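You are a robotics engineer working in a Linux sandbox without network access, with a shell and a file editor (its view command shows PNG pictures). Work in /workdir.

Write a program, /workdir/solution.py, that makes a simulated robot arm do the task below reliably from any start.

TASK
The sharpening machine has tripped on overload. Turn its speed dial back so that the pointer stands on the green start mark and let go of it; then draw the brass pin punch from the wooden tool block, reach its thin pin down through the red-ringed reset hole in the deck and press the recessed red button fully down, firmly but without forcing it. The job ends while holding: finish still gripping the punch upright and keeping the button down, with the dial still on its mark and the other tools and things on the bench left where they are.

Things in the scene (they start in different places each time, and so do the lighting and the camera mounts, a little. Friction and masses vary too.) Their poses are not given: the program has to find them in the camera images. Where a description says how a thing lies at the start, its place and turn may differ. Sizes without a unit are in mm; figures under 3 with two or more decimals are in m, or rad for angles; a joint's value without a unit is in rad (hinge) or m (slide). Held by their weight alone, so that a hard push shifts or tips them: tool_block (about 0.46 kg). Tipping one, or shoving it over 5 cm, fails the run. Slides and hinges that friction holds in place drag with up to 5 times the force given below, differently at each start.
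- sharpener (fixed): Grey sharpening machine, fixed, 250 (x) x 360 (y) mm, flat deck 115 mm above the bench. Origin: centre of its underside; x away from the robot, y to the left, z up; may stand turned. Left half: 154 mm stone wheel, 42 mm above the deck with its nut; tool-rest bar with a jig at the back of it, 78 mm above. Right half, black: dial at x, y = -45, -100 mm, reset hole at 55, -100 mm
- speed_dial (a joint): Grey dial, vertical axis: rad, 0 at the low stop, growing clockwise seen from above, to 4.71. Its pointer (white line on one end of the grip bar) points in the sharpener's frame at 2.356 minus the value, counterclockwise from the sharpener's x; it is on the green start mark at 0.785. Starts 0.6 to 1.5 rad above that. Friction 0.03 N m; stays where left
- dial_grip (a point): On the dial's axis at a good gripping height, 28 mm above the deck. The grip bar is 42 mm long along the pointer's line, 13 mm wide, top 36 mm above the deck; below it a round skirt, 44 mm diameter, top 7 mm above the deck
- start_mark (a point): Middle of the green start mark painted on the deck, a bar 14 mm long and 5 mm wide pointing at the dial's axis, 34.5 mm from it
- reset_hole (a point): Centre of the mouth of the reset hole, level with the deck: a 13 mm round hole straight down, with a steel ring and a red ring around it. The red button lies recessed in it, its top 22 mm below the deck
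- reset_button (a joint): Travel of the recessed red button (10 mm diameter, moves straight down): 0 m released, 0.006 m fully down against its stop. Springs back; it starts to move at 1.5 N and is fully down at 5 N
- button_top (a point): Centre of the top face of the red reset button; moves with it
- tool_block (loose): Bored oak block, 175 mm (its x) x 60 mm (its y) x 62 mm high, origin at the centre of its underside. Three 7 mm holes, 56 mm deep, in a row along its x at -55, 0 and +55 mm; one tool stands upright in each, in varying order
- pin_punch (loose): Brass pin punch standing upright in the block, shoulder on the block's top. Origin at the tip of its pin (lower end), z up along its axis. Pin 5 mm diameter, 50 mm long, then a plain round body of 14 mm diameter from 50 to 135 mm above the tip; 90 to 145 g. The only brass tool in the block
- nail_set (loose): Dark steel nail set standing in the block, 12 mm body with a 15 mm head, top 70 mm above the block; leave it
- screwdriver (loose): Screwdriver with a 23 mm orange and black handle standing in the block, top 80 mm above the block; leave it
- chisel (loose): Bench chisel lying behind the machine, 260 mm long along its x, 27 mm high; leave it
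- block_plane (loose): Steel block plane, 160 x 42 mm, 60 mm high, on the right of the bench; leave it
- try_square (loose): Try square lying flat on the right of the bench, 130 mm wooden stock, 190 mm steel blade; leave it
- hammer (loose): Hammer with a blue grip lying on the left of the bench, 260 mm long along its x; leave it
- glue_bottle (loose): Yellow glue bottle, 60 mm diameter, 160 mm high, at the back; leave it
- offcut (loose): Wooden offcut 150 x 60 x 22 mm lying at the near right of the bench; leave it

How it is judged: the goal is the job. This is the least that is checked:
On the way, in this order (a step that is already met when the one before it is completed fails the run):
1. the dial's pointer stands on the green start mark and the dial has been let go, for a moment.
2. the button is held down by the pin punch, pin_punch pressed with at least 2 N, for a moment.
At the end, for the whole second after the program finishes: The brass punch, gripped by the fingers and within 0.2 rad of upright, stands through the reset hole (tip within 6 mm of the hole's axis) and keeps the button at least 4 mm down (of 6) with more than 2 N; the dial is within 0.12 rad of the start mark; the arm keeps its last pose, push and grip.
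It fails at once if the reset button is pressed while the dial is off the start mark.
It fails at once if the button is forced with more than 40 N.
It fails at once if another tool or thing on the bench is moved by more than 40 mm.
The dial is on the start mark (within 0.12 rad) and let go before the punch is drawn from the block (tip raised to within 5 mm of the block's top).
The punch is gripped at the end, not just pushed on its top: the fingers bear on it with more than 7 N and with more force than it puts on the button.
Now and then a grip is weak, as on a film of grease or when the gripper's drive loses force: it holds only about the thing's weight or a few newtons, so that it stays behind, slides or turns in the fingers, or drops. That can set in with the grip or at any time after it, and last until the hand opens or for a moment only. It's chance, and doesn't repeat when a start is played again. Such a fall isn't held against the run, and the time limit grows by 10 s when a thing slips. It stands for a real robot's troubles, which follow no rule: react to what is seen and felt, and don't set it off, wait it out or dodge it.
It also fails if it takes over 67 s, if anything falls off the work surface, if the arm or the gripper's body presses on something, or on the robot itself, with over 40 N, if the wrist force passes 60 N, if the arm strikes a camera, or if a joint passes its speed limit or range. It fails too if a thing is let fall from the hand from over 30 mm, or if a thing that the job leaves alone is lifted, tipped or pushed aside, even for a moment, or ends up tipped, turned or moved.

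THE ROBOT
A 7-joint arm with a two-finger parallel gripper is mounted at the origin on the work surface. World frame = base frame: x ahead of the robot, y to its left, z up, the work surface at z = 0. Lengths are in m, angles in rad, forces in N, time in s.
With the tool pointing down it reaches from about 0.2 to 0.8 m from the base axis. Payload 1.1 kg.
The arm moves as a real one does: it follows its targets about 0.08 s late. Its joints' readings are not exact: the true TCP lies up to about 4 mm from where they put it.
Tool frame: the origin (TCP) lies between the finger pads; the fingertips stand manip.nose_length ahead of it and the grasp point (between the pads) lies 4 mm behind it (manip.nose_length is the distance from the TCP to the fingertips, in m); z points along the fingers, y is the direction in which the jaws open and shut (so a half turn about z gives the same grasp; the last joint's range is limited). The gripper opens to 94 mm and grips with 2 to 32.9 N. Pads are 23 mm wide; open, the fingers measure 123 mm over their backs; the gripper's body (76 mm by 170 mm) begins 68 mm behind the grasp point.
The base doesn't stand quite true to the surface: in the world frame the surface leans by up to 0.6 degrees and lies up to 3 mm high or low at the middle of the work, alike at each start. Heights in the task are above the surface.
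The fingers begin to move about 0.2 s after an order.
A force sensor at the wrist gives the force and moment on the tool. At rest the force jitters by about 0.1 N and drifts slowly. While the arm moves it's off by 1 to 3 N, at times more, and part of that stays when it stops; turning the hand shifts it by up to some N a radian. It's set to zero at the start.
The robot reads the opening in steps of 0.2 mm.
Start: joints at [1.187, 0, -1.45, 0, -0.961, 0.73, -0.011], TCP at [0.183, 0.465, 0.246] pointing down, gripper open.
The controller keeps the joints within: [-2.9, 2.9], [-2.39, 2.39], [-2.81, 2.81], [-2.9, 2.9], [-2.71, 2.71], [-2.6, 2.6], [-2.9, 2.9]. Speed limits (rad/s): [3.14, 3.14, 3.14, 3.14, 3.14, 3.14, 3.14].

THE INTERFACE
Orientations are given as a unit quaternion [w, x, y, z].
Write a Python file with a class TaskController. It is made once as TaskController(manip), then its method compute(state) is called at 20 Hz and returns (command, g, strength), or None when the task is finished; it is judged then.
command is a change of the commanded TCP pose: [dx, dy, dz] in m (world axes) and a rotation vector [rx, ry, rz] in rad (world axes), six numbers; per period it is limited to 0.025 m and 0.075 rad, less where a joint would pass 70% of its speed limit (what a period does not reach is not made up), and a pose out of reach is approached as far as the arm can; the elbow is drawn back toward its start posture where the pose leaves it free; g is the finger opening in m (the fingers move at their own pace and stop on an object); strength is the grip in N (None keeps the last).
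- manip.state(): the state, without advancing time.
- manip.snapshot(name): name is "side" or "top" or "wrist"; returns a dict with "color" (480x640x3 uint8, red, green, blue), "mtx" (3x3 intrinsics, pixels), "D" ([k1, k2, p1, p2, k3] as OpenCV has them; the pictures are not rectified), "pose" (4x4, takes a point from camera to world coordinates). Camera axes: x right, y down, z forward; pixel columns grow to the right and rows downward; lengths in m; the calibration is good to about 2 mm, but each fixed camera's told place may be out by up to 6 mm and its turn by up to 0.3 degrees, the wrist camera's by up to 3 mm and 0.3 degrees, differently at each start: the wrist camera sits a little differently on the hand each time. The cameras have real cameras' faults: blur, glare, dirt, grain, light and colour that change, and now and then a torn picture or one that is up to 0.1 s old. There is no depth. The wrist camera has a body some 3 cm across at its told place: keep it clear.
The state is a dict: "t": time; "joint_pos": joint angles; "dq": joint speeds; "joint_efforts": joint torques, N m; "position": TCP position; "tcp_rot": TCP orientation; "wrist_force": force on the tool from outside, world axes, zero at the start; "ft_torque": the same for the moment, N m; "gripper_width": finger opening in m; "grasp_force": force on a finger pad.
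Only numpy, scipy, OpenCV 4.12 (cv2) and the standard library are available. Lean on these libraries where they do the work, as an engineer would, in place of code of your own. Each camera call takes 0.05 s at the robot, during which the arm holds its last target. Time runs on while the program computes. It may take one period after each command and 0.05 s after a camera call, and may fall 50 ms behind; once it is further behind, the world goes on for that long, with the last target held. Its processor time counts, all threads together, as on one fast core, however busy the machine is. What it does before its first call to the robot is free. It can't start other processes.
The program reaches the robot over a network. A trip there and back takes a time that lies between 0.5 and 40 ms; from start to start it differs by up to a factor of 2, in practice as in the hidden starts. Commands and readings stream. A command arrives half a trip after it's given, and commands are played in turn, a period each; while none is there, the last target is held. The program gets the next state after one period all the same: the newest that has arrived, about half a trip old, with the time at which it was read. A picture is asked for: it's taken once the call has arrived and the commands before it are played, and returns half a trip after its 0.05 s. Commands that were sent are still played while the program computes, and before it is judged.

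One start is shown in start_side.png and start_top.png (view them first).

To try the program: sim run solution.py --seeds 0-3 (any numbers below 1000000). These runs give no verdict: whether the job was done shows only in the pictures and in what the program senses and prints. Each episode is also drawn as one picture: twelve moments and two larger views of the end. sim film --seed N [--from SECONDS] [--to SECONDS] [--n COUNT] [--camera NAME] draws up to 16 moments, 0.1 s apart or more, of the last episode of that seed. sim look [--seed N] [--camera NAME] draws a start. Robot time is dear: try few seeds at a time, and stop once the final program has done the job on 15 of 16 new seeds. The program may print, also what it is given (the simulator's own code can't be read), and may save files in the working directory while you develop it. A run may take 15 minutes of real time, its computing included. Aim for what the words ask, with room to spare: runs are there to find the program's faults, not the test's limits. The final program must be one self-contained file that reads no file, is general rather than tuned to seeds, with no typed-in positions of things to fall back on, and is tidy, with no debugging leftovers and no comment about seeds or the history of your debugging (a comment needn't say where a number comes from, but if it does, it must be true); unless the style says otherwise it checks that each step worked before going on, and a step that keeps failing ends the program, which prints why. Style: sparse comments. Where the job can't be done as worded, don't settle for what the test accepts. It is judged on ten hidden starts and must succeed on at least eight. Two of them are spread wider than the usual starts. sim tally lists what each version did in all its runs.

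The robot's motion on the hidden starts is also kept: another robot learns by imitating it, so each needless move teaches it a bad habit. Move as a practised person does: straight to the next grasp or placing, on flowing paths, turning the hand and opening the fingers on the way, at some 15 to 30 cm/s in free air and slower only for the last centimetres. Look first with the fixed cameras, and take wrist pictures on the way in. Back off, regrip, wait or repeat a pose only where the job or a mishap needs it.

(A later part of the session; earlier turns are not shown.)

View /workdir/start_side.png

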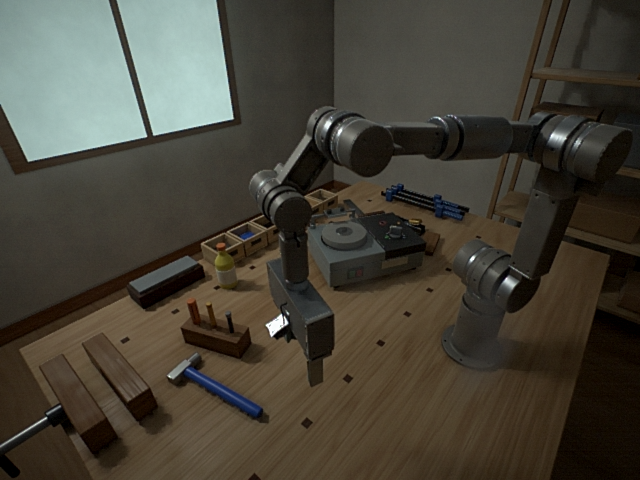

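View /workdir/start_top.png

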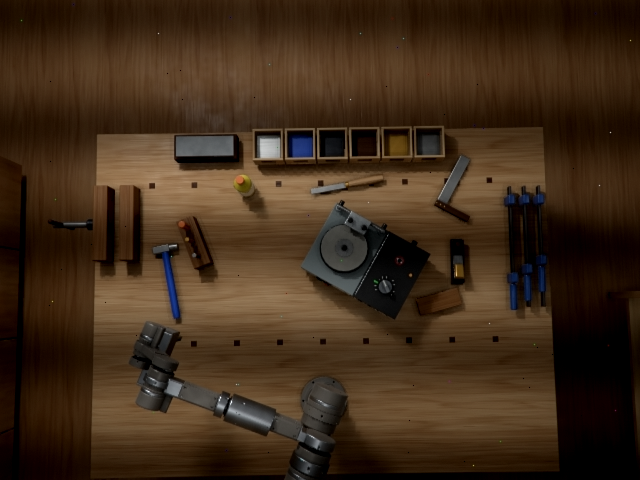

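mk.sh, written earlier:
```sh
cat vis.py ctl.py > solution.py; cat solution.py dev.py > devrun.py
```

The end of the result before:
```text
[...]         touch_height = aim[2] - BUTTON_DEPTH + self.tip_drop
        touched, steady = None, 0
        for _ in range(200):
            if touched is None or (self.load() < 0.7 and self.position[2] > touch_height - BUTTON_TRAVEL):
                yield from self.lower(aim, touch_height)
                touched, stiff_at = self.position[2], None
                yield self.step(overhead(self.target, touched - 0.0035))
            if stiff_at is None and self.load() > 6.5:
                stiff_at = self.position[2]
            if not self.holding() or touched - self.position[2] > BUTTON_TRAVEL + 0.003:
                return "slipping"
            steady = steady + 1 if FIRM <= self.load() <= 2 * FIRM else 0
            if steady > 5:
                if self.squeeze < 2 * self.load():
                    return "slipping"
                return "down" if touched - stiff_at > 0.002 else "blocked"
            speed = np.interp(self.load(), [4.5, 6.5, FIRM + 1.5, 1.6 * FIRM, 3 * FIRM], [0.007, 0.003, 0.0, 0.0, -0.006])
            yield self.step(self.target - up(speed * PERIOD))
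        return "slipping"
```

```bash
cd /workdir; python3 - <<'E'
s=open('vis.py').read()
s=s.replace("if rim[best] > 0.3 and brass[best] > 0.45 else","if rim[best] * brass[best] > 0.5 else")
a=s.index("def fit_block");b=s.index("    for half, step, swing in")
s=s[:a]+'''def fit_block(view, guess, rough):
    """The block's frame and the order of its tools from a wrist picture; None if they are not clear."""
    edges = view.edges(1.5)
    shifts = level_shifts(0.027 if rough else 0.011, 0.0018)
    fits = []
    for yaw in guess.yaw + span(0.25 if rough else 0.05, 0.05):
        block = Frame(guess.origin, yaw)
        face = view.outline_match(edges, face_outline(block), shifts)
        tops = {(slot, tool): view.outline_match(edges, top_outline(block, slot, tool), shifts)
                for slot in SLOTS for tool in TOPS}
        for order in permutations(TOPS):
            score = 2 * face + sum(tops[place] for place in zip(SLOTS, order))
            fits.append((score.max(), Frame(guess.origin + shifts[np.argmax(score)], yaw), order))
    fits = sorted(fits, key=lambda fit: -fit[0])[:12]
    _, guess, order = max(fits, key=lambda fit: fit[0] + colour_match(view, *fit[1:]))
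'''+s[b:]
a=s.index("# The hand in the wrist picture");b=s.index("def camera_shift")
s=s[:a]+s[b:]
c=open('ctl.py').read()
i=c.index("PERIOD =");j=c.index("class Failure")
consts=c[i:j];c=c[:i]+c[j:]
s=s.replace('''(0.011, 0.142)}

''','''(0.011, 0.142)}

# The hand in the wrist picture as (column, row, depth): the open left finger, the camera's bracket,
# and what bracket and fingers hide at the working opening.
FINGER = [(114, 346, 0.11), (184, 277, 0.16), (219, 279, 0.16), (209, 309, 0.16), (222, 325, 0.162),
          (184, 412, 0.11), (154, 412, 0.11)]
BRACKET = [(287, 405, 0.045), (287, 199, 0.045), (505, 199, 0.045), (511, 260, 0.045)]
HAND_MASK = [[(280, 192, 0.045), (513, 192, 0.045), (545, 505, 0.045), (280, 505, 0.045)],
             [(246, 271, 0.16), (466, 271, 0.16), (673, 414, 0.1), (673, 504, 0.1), (23, 504, 0.1),
              (23, 394, 0.1), (183, 394, 0.1)]]

# Motion and forces.
'''+consts.rstrip()+'\n\n')
s=s.replace("PUNCH_TIP = 0.012","PUNCH_TIP = 0.012  # above the bench while it stands in the block")
s=s.replace('''    score = cv2.matchTemplate(cv2.copyMakeBorder(paint, *np.repeat(np.array(kernel.shape) // 2, 2), cv2.BORDER_REPLICATE),
                              kernel, cv2.TM_CCOEFF_NORMED)''','''    padded = np.pad(paint, [(n // 2, n // 2) for n in kernel.shape], "edge")
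    score = cv2.matchTemplate(padded, kernel, cv2.TM_CCOEFF_NORMED)''')
s=s.replace('''    return errors[best] if sharpness[best] > max(0.03, 3 * np.median(sharpness)) and free[best].mean() > 0.7 else None''','''    clear = sharpness[best] > max(0.03, 3 * np.median(sharpness)) and free[best].mean() > 0.7
    return errors[best] if clear else None''')
s=s.replace('"""An undistorted picture and its camera."""','"""An undistorted picture and its camera; shift corrects the wrist camera\'s place, free marks usable pixels."""')
s=s.replace('''the place where its outline fits both fixed cameras best."""''','''where on the left half its outline fits both fixed cameras best."""''')
s=s.replace('''def level_shifts(half, step):
    return grid(span(half, step), span(half, step), [0.0])


''','').replace('class Frame:','''def level_shifts(half, step):
    return grid(span(half, step), span(half, step), [0.0])


class Frame:''')
open('vis.py','w').write(s)
c=c.replace("fit_block(view, self.block, self.order)","fit_block(view, self.block, rough=self.order is None)")
c=c.replace("""        self.block = self.order = self.dial_error = self.unloaded = None
""","""        self.machine = self.dial_error = self.block = self.order = self.punch_top = None
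        self.tip_drop = None  # how far the punch's tip hangs below the TCP
        self.unloaded = None  # vertical force reading with the punch hanging free
""")
c=c.replace("""    limit = np.minimum(np.minimum(ACCELERATION / (bend + 1e-6), (TURN_RATE / (turning + 1e-6)) ** 2), top ** 2)
""","""    limit = np.minimum(ACCELERATION / (bend + 1e-6), (TURN_RATE / (turning + 1e-6)) ** 2).clip(max=top ** 2)
""")
c=c.replace("""            speed = np.interp(self.load(), [4.5, 6.5, FIRM + 1.5, 1.6 * FIRM, 3 * FIRM], [0.007, 0.003, 0.0, 0.0, -0.006])
""","""            speed = np.interp(self.load(), [4.5, 6.5, 10, 14, 25], [0.007, 0.003, 0.0, 0.0, -0.006])
""")
c=c.replace('''else "blocked" or "slipping"."""''','''else "blocked" or "slipping"."""''')
open('ctl.py','w').write(c)
E
sh mk.sh; awk 'length>120' solution.py; cat > v.py <<'E'
from solution import *
import pickle,glob
for k in('4066','6615','9563','6877'):
  P,log,v=pickle.load(open('data/r_%s.pkl'%k,'rb'));m=Frame(*v['machine'])
  print(k,[pointer_error(View(p,v['camera_shift']),m) for p in P[7:] if p['name']=='wrist'])
for f in sorted(glob.glob('data/r_*')):
  P,log,v=pickle.load(open(f,'rb'))
  W=[p for p in P if p['name']=='wrist' and 'block' not in p['tag'] and p['cmd'][0][1]>.1 and p['st']['t']>5][:2]
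  if 'block' not in v or len(W)<2: continue
  b=find_block(View([p for p in P if p['name']=='side'][0]),View(P[0]))
  b1,o1=fit_block(View(W[0],v['camera_shift']),b,True);b2,o2=fit_block(View(W[1],v['camera_shift']),b1,False)
  print(f,o1==o2==v['order'],((b.origin-b2.origin)*1e3).round(),round(b.yaw-b2.yaw,2),((b1.origin-b2.origin)*1e3).round(1))
E
python3 v.py; sim run solution.py --seeds 100-103
```

```text
        return np.hypot(*off[:2]) < 0.0025 and abs(off[2]) < 0.015 and abs(wrap(self.hand_heading() - self.heading)) < 0.03
                yield from self.glide([overhead(self.target, clear), overhead(aim, clear), overhead(aim, clear - 0.002)],
4066 [np.float64(0.06000000000000072), np.float64(0.030000000000000693), np.float64(0.010000000000000675), np.float64(0.010000000000000675), np.float64(6.661338147750939e-16), np.float64(0.010000000000000675)]
6615 [None, None, np.float64(0.07000000000000073), np.float64(0.07000000000000073)]
9563 [np.float64(6.661338147750939e-16), np.float64(0.010000000000000675), np.float64(0.010000000000000675), np.float64(6.661338147750939e-16)]
6877 [np.float64(0.010000000000000675)]
data/r_0222.pkl True [-5.  0. -2.] -0.03 [-0.5  0.5 -1.5]
data/r_0397.pkl True [-1. -4.  2.] -0.05 [ 0.   1.  -2.3]
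data/r_2714.pkl True [0. 3. 3.] -0.02 [-0.5  0.   1.5]
data/r_2868.pkl True [ 6. -3.  0.] -0.08 [ 0.   0.5 -1.5]
data/r_2897.pkl True [-4.  2.  3.] -0.04 [0.  0.5 0.8]
data/r_3150.pkl True [2. 1. 2.] -0.03 [0.5 0.  0. ]
data/r_3363.pkl True [-8.  2.  2.] 0.06 [-0.5  0.5 -0.8]
data/r_3643.pkl True [-15.   2.   2.] -0.08 [-0.5  0.5 -0.7]
data/r_4066.pkl True [ 1. -1.  2.] 0.01 [-0.5  0.5 -0.8]
data/r_5621.pkl True [4. 3. 3.] 0.03 [ 0.   0.5 -1.5]
data/r_5984.pkl True [-5. -2.  2.] -0.05 [ 0.   0.5 -0.8]
data/r_6002.pkl True [-4. -1.  3.] -0.04 [0.  0.5 0.8]
data/r_6315.pkl True [-5.  9. -1.] -0.02 [0. 0. 0.]
data/r_6615.pkl True [-6.  6.  1.] -0.02 [-0.5  0.  -0.8]
data/r_6877.pkl True [ 1. -5.  2.] 0.05 [0.  0.5 0. ]
data/r_7015.pkl True [-8.  4.  1.] 0.04 [-0.5  0.   0.8]
data/r_7156.pkl True [-3. -2.  0.] -0.05 [-0.5  0.5 -1.5]
data/r_7374.pkl True [4. 7. 2.] -0.01 [ 0.   0.5 -1.5]
data/r_7966.pkl True [ -1. -11.   4.] -0.02 [ 0.  -0.5  0.7]
data/r_8311.pkl True [-5.  3.  1.] 0.04 [ 0.   0.5 -0.8]
data/r_9563.pkl True [ 2. -0.  4.] 0.04 [ 0.   1.3 -0.8]
seed 100: ran (17.48 s, 0.28 s of it while the program computed)
  peaks (forces smoothed over 0.04 s; joint_speed as a share of its limit): {'wrist_N': 8.02, 'joint_speed': 0.46}
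  printed:
    Holding the button down with 9.2 N, grip 33 N
seed 101: ran (16.82 s, 0.3 s of it while the program computed)
  peaks (forces smoothed over 0.04 s; joint_speed as a share of its limit): {'wrist_N': 8.34, 'joint_speed': 0.5}
  printed:
    Holding the button down with 9.2 N, grip 33 N
seed 102: ran (16.49 s, 0.23 s of it while the program computed)
  peaks (forces smoothed over 0.04 s; joint_speed as a share of its limit): {'wrist_N': 10.79, 'joint_speed': 0.56}
  printed:
    Holding the button down with 9.1 N, grip 33 N
seed 103: ran (17.42 s, 0.18 s of it while the program computed)
  peaks (forces smoothed over 0.04 s; joint_speed as a share of its limit): {'wrist_N': 8.58, 'joint_speed': 0.59}
  printed:
    Holding the button down with 9.3 N, grip 33 N
seed 100 drawn, picture: /workdir/pics/film_45_100.png
seed 101 drawn, picture: /workdir/pics/film_45_101.png
seed 102 drawn, picture: /workdir/pics/film_45_102.png
seed 103 drawn, picture: /workdir/pics/film_45_103.png
4 run
```

```bash
cd /workdir; cat > v.py <<'E'
from solution import *
import pickle
P,log,v=pickle.load(open('data/r_6615.pkl','rb'));m=Frame(*v['machine']);o=[]
for p in [P[3]]+[p for p in P[7:] if p['name']=='wrist'][::2]:
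    V=View(p,v['camera_shift']);im=V.plan(Chart(Frame(m(DIAL+up(.036)),m.yaw),(.05,.05),.00025)).copy();cv2.line(im,(0,200),(400,200),(255,0,0),1);o.append(im)
cv2.imwrite('a.png',np.hstack(o)[...,::-1])
E
python3 v.py; python3 lg.py 6615 4.9 6.0 2 | cut -c1-140
```

View /workdir/a.png

View /workdir/pics/film_45_102.png

```text
4.95 run/set_dial/turn_dial [ 476.3 -152.8  138.9] [-0.3  0.7  0.1] -0.193 F [-2.8  1.1  1.9] w 13.0 g 24.9
5.05 run/set_dial/turn_dial [ 476.2 -152.7  138.9] [-0.4  0.7  0.1] -0.198 F [-4.8  1.8  2.4] w 13.0 g 24.9
5.15 run/set_dial/turn_dial [ 476.1 -152.7  138.9] [-0.5  0.7  0.1] -0.195 F [-4.3  1.6  2.6] w 13.0 g 24.9
5.25 run/set_dial/turn_dial [ 476.0 -152.7  138.9] [-0.6  0.7  0.1] -0.183 F [-4.2  1.7  2.3] w 13.0 g 24.9
5.35 run/set_dial/turn_dial [ 475.9 -152.7  138.9] [-0.7  0.8  0.1] -0.162 F [-4.3  1.4  2.8] w 13.0 g 24.9
5.45 run/set_dial/turn_dial [ 475.8 -152.6  138.9] [-0.7  0.8  0.1] -0.133 F [-5.4  1.0  2.2] w 13.0 g 24.9
5.55 run/set_dial/turn_dial [ 475.7 -152.6  138.9] [-0.8  0.8  0.1] -0.095 F [-4.8 -0.1  2.6] w 13.0 g 24.9
5.65 run/set_dial/turn_dial [ 475.7 -152.7  138.9] [-0.9  0.8  0.1] -0.048 F [-5.0 -0.2  2.4] w 13.0 g 24.9
5.75 run/set_dial/turn_dial [ 475.6 -152.7  138.9] [-0.9  0.8  0.1] -0.013 F [-5.3 -0.6  2.4] w 13.0 g 24.9
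5.85 run/set_dial/turn_dial [ 475.6 -152.7  138.9] [-0.9  0.8  0.1] -0.004 F [-5.6 -0.5  2.6] w 13.0 g 24.9
5.95 run/set_dial/turn_dial [ 475.8 -152.6  138.8] [-0.8  0.8  0.1] -0.002 F [-3.1  1.0  0.5] w 13.8 g 0.7
```

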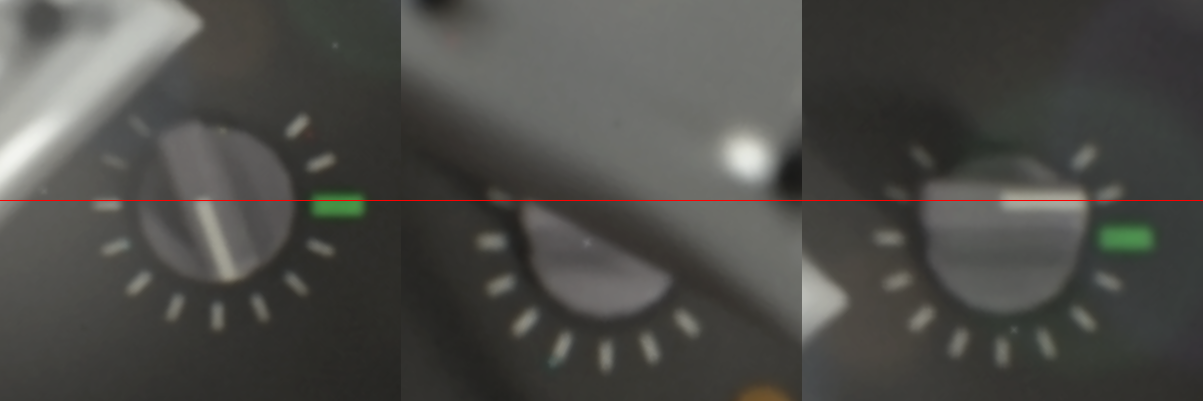

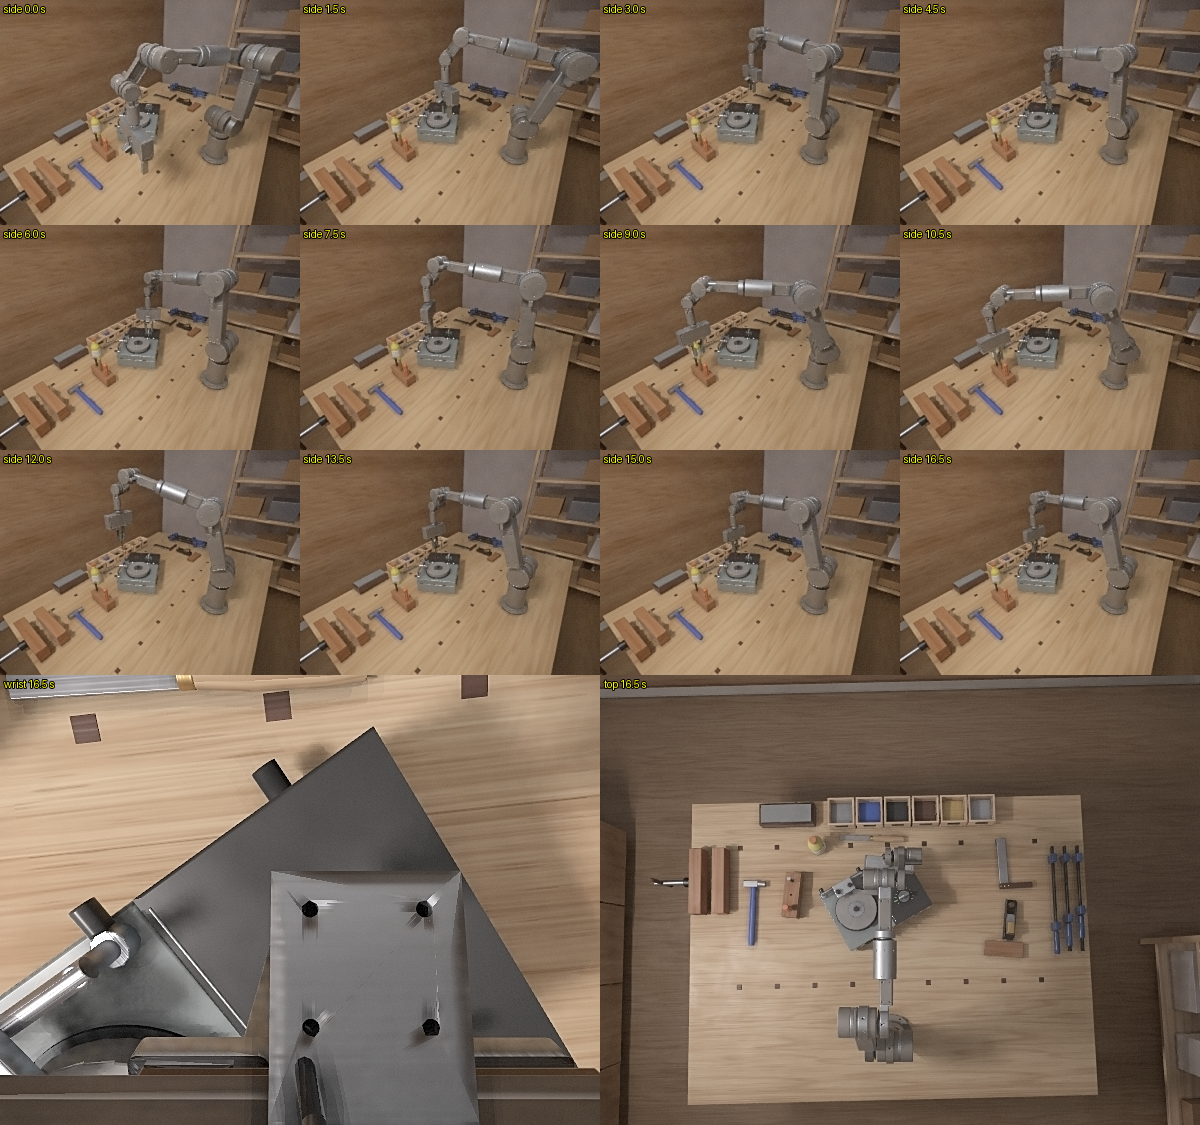

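```bash
cd /workdir; cp solution.py old.py; python3 - <<'E'
c=open('ctl.py').read()
c=c.replace("""        return np.hypot(*off[:2]) < 0.0025 and abs(off[2]) < 0.015 and abs(wrap(self.hand_heading() - self.heading)) < 0.03
""","""        return (np.hypot(*off[:2]) < 0.0025 and abs(off[2]) < 0.015
                and abs(wrap(self.hand_heading() - self.heading)) < 0.03)
""")
c=c.replace("""overhead(aim, clear), overhead(aim, clear - 0.002)],
                                      speed=0.03)""","""overhead(aim, clear),
                                       overhead(aim, clear - 0.002)], speed=0.03)""")
open('ctl.py','w').write(c)
E
sh mk.sh; python3 -c "
import ast;print(ast.dump(ast.parse(open('old.py').read()))==ast.dump(ast.parse(open('solution.py').read())))"; sim run solution.py --seeds 104-109 | grep -v "drawn\|printed:"; sim run solution.py --seeds 110-115 | grep -v "drawn\|printed:"
```

```text
True
seed 104: ran (16.61 s, 0.28 s of it while the program computed)
  peaks (forces smoothed over 0.04 s; joint_speed as a share of its limit): {'wrist_N': 11.54, 'joint_speed': 0.54}
    Holding the button down with 9.2 N, grip 33 N
seed 105: ran (15.38 s, 0.21 s of it while the program computed)
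  peaks (forces smoothed over 0.04 s; joint_speed as a share of its limit): {'wrist_N': 9.34, 'joint_speed': 0.58}
    Holding the button down with 9.2 N, grip 33 N
seed 106: ran (17.07 s, 0.23 s of it while the program computed)
  peaks (forces smoothed over 0.04 s; joint_speed as a share of its limit): {'wrist_N': 8.41, 'joint_speed': 0.59}
    Holding the button down with 9.2 N, grip 33 N
seed 107: ran (15.47 s, 0.17 s of it while the program computed)
  peaks (forces smoothed over 0.04 s; joint_speed as a share of its limit): {'wrist_N': 8.21, 'joint_speed': 0.59}
    Holding the button down with 9.4 N, grip 33 N
seed 108: ran (17.51 s, 0.23 s of it while the program computed)
  peaks (forces smoothed over 0.04 s; joint_speed as a share of its limit): {'wrist_N': 7.93, 'joint_speed': 0.57}
    Holding the button down with 8.9 N, grip 33 N
seed 109: ran (15.92 s, 0.17 s of it while the program computed)
  peaks (forces smoothed over 0.04 s; joint_speed as a share of its limit): {'wrist_N': 9.61, 'joint_speed': 0.58}
    Holding the button down with 9.2 N, grip 33 N
6 run
seed 110: ran (17.27 s, 0.12 s of it while the program computed)
  peaks (forces smoothed over 0.04 s; joint_speed as a share of its limit): {'wrist_N': 8.24, 'joint_speed': 0.58}
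    Holding the button down with 9.1 N, grip 33 N
seed 111: ran (18.58 s, 0.26 s of it while the program computed)
  peaks (forces smoothed over 0.04 s; joint_speed as a share of its limit): {'wrist_N': 8.25, 'joint_speed': 0.48}
    Holding the button down with 9.2 N, grip 33 N
seed 112: ran (17.52 s, 0.13 s of it while the program computed)
  peaks (forces smoothed over 0.04 s; joint_speed as a share of its limit): {'wrist_N': 8.16, 'joint_speed': 0.59}
    Holding the button down with 9.4 N, grip 33 N
seed 113: ran (16.43 s, 0.28 s of it while the program computed)
  peaks (forces smoothed over 0.04 s; joint_speed as a share of its limit): {'wrist_N': 14.9, 'joint_speed': 0.58}
    Holding the button down with 9.3 N, grip 33 N
seed 114: ran (18.8 s, 0.16 s of it while the program computed)
  peaks (forces smoothed over 0.04 s; joint_speed as a share of its limit): {'wrist_N': 8.42, 'joint_speed': 0.5}
    Holding the button down with 9.2 N, grip 33 N
seed 115: ran (16.82 s, 0.2 s of it while the program computed)
  peaks (forces smoothed over 0.04 s; joint_speed as a share of its limit): {'wrist_N': 14.16, 'joint_speed': 0.59}
    Holding the button down with 9.0 N, grip 33 N
6 run
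```

```bash
cd /workdir; python3 - <<'E'
import cv2,glob,numpy as np
o=[]
for s in range(100,116):
    im=cv2.imread(sorted(glob.glob('pics/film_*_%d.png'%s))[-1]);t=cv2.resize(im[790:1010,700:1100],(440,242));cv2.putText(t,str(s),(5,235),0,.6,(0,0,255),2);o.append(t)
cv2.imwrite('a.png',np.vstack([np.hstack(o[k:k+4]) for k in range(0,16,4)]))
E
sim run devrun.py --seeds 113 | tee o.txt; k=$(grep -o 'key [0-9]*' o.txt | cut -c5-); python3 - <<E
import pickle,numpy as np
for st,p,h,w,g in pickle.load(open('data/r_$k.pkl','rb'))[1]:
    if np.linalg.norm(st['wrist_force'])>6 and 'press' not in w: print(round(st['t'],2),w,st['wrist_force'].round(1),st['gripper_width'])
E
```

View /workdir/a.png

```text
seed 113: ran (16.62 s, 0.09 s of it while the program computed)
  peaks (forces smoothed over 0.04 s; joint_speed as a share of its limit): {'wrist_N': 14.71, 'joint_speed': 0.58}
  printed:
    Holding the button down with 9.2 N, grip 33 N
    key 7280 t 15.3 dial None ('punch', 'screwdriver', 'nail_set')
    load 9.2 depth 29.0 Fxy [-0.9  0.1] minsq 32.9 w 13.3 13.3 pics 8 drop 0.096 hole [ 0.549 -0.145  0.114] foot [ 0.544  0.298 -0.001]
seed 113 drawn, picture: /workdir/pics/film_58_113.png
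1 run
4.66 set_dial/turn_dial [-4.4  5.1  5.3] 0.012792000000000001
4.71 set_dial/turn_dial [-4.2  6.   5.6] 0.013038000000000001
4.76 set_dial/turn_dial [-4.2  6.2  5.5] 0.013038000000000001
4.81 set_dial/turn_dial [-4.3  7.2  5.8] 0.013038000000000001
4.86 set_dial/turn_dial [-4.6  8.4  6.5] 0.013038000000000001
4.91 set_dial/turn_dial [-5.4  8.9  6.2] 0.013038000000000001
4.96 set_dial/turn_dial [-5.   9.   6.2] 0.013038000000000001
5.01 set_dial/turn_dial [-5.9  9.2  7. ] 0.013038000000000001
5.06 set_dial/turn_dial [-6.4  9.4  7.6] 0.013038000000000001
5.11 set_dial/turn_dial [-7.9  9.3  8.1] 0.013038000000000001
5.16 set_dial/turn_dial [-7.3  8.9  8.5] 0.013038000000000001
5.21 set_dial/turn_dial [-7.9  8.3  9.8] 0.013038000000000001
5.26 set_dial/turn_dial [-8.3  7.7 10.1] 0.013038000000000001
5.31 set_dial/turn_dial [-8.9  7.1  9.9] 0.013038000000000001
5.36 set_dial/turn_dial [-9.7  6.2  9.4] 0.013038000000000001
5.41 set_dial/turn_dial [-9.8  5.4  9.6] 0.013038000000000001
5.46 set_dial/turn_dial [-9.4  4.4 10.3] 0.013038000000000001
5.51 set_dial/turn_dial [-9.6  4.4  9.9] 0.013038000000000001
5.56 set_dial/turn_dial [-9.8  4.2 10.1] 0.013038000000000001
5.61 set_dial/turn_dial [-9.7  4.2 10.4] 0.013038000000000001
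5.66 set_dial/turn_dial [-9.7  4.4 10.4] 0.013038000000000001
5.71 set_dial/turn_dial [-9.7  4.3 10.5] 0.013038000000000001
15.3  [-0.9  0.1  8.2] 0.013284
```

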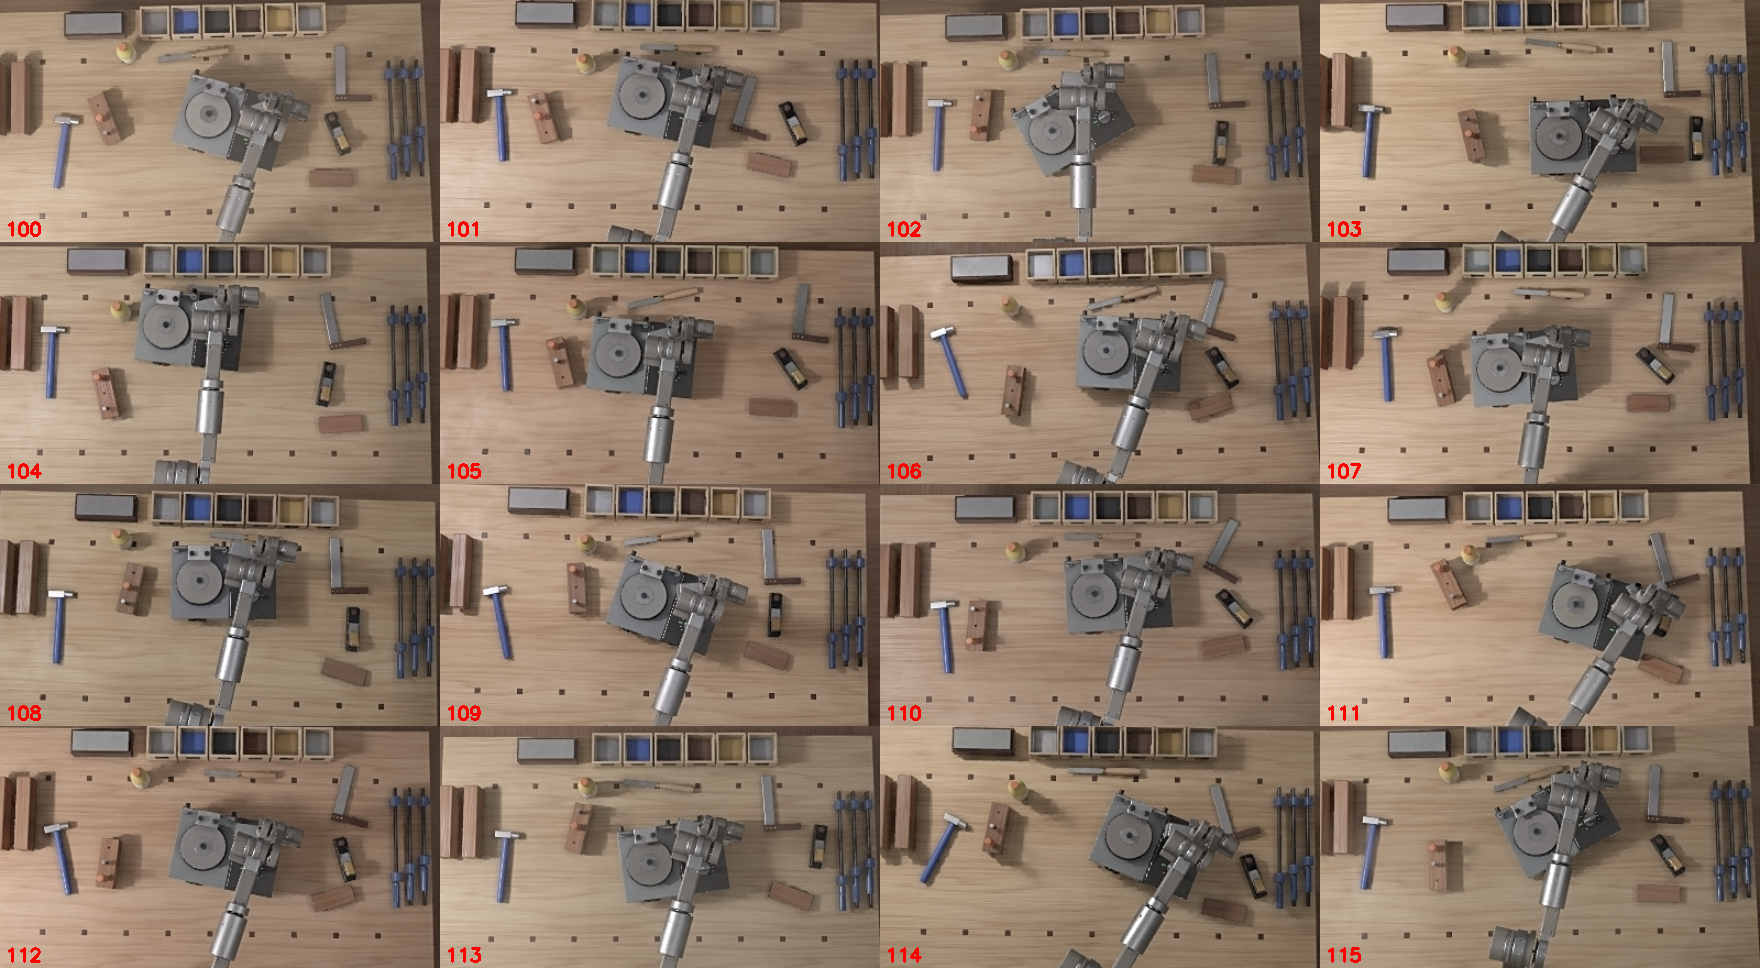

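```bash
cd /workdir; python3 sheet.py data/r_7280.pkl a.png; grep -n "print\|open(" solution.py; wc -l solution.py; sim tally solution.py | tail -8
```

View /workdir/a.png

```text
427:            print(f"Stopped: {failure}")
436:        print(f"Holding the button down with {self.load():.1f} N, grip {self.squeeze:.0f} N")
522:        print("The wrist camera does not make out the hand; going by its told place")
590:            print("The dial did not feel square in the fingers; looking at it")
643:            print("The punch stayed behind; going for it again")
675:                print("The grip is weak; gripping again")
711:                print("The pin met the deck; trying beside that place")
720:                print("The punch slides in the fingers; gripping it again")
731:        print("Standing the punch up in the hole")
796 solution.py
version 10, t2.py: 1 runs, on seeds 16; peak wrist force 3 N, highest fall 61 mm, largest shift of a thing to be left alone 0 mm
version 11, t2.py: 1 runs, on seeds 17; peak wrist force 8 N, highest fall 0 mm, largest shift of a thing to be left alone 1 mm
version 12, t1.py: 3 runs, on seeds 17-19; peak wrist force 8 N, highest fall 0 mm, largest shift of a thing to be left alone 1 mm
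version 13, t1.py: 1 runs, on seeds 20; peak wrist force 23 N, highest fall 0 mm, largest shift of a thing to be left alone 0 mm
version 14, t1.py: 1 runs, on seeds 14; peak wrist force 10 N, highest fall 0 mm, largest shift of a thing to be left alone 0 mm
version 15, solution.py: 4 runs, on seeds 100-103; peak wrist force 11 N, highest fall 0 mm, largest shift of a thing to be left alone 1 mm
version 16, solution.py as it stands: 12 runs, on seeds 104-115; peak wrist force 15 N, highest fall 0 mm, largest shift of a thing to be left alone 2 mm
version 17, devrun.py: 1 runs, on seeds 113; peak wrist force 15 N, highest fall 0 mm, largest shift of a thing to be left alone 1 mm
```

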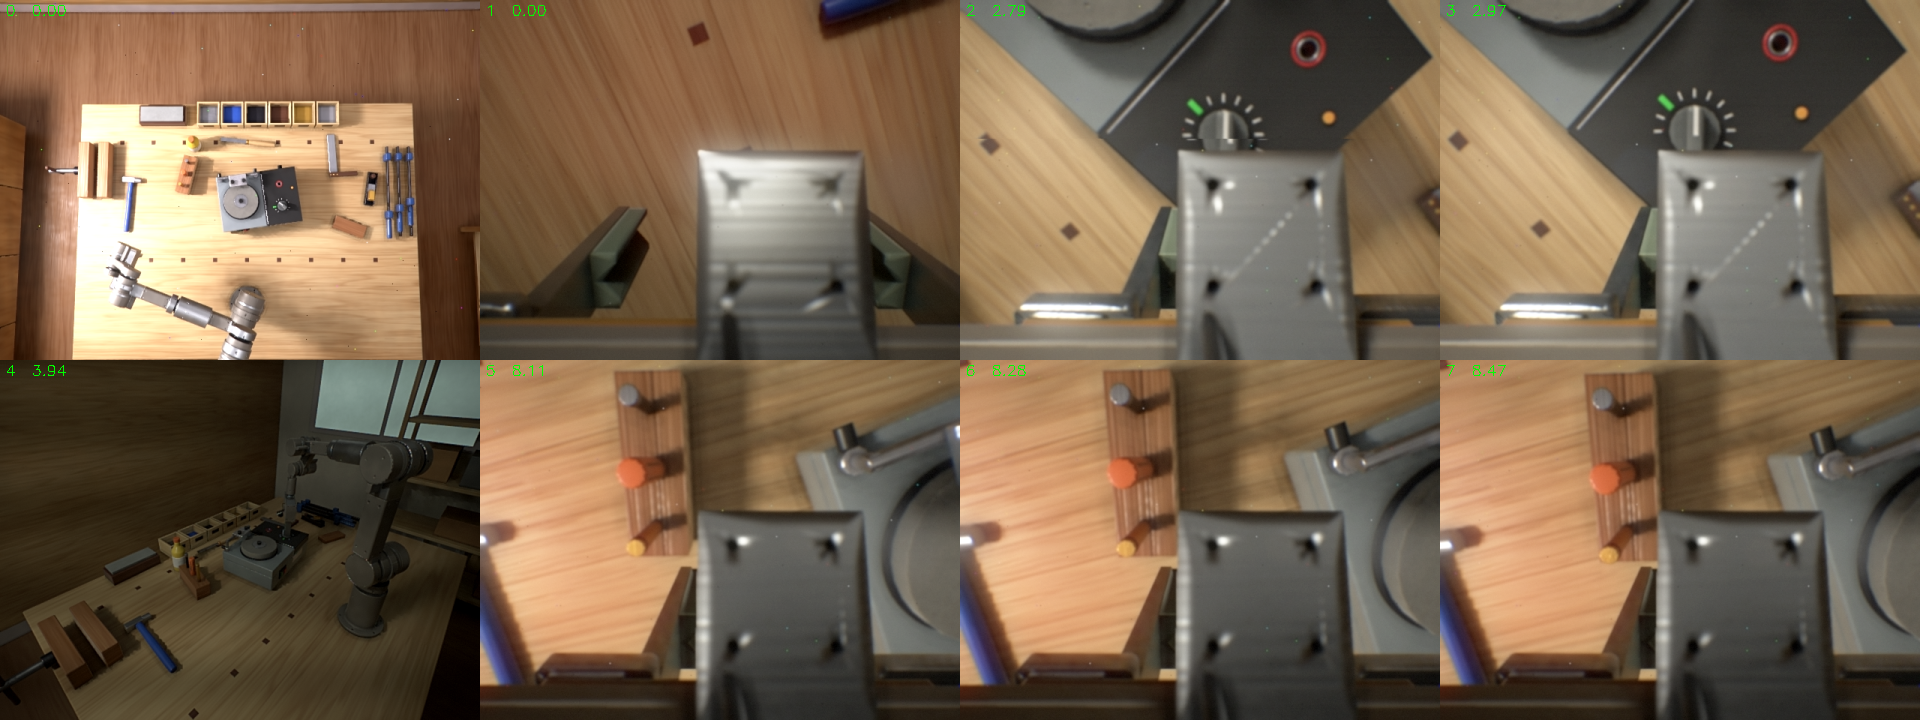

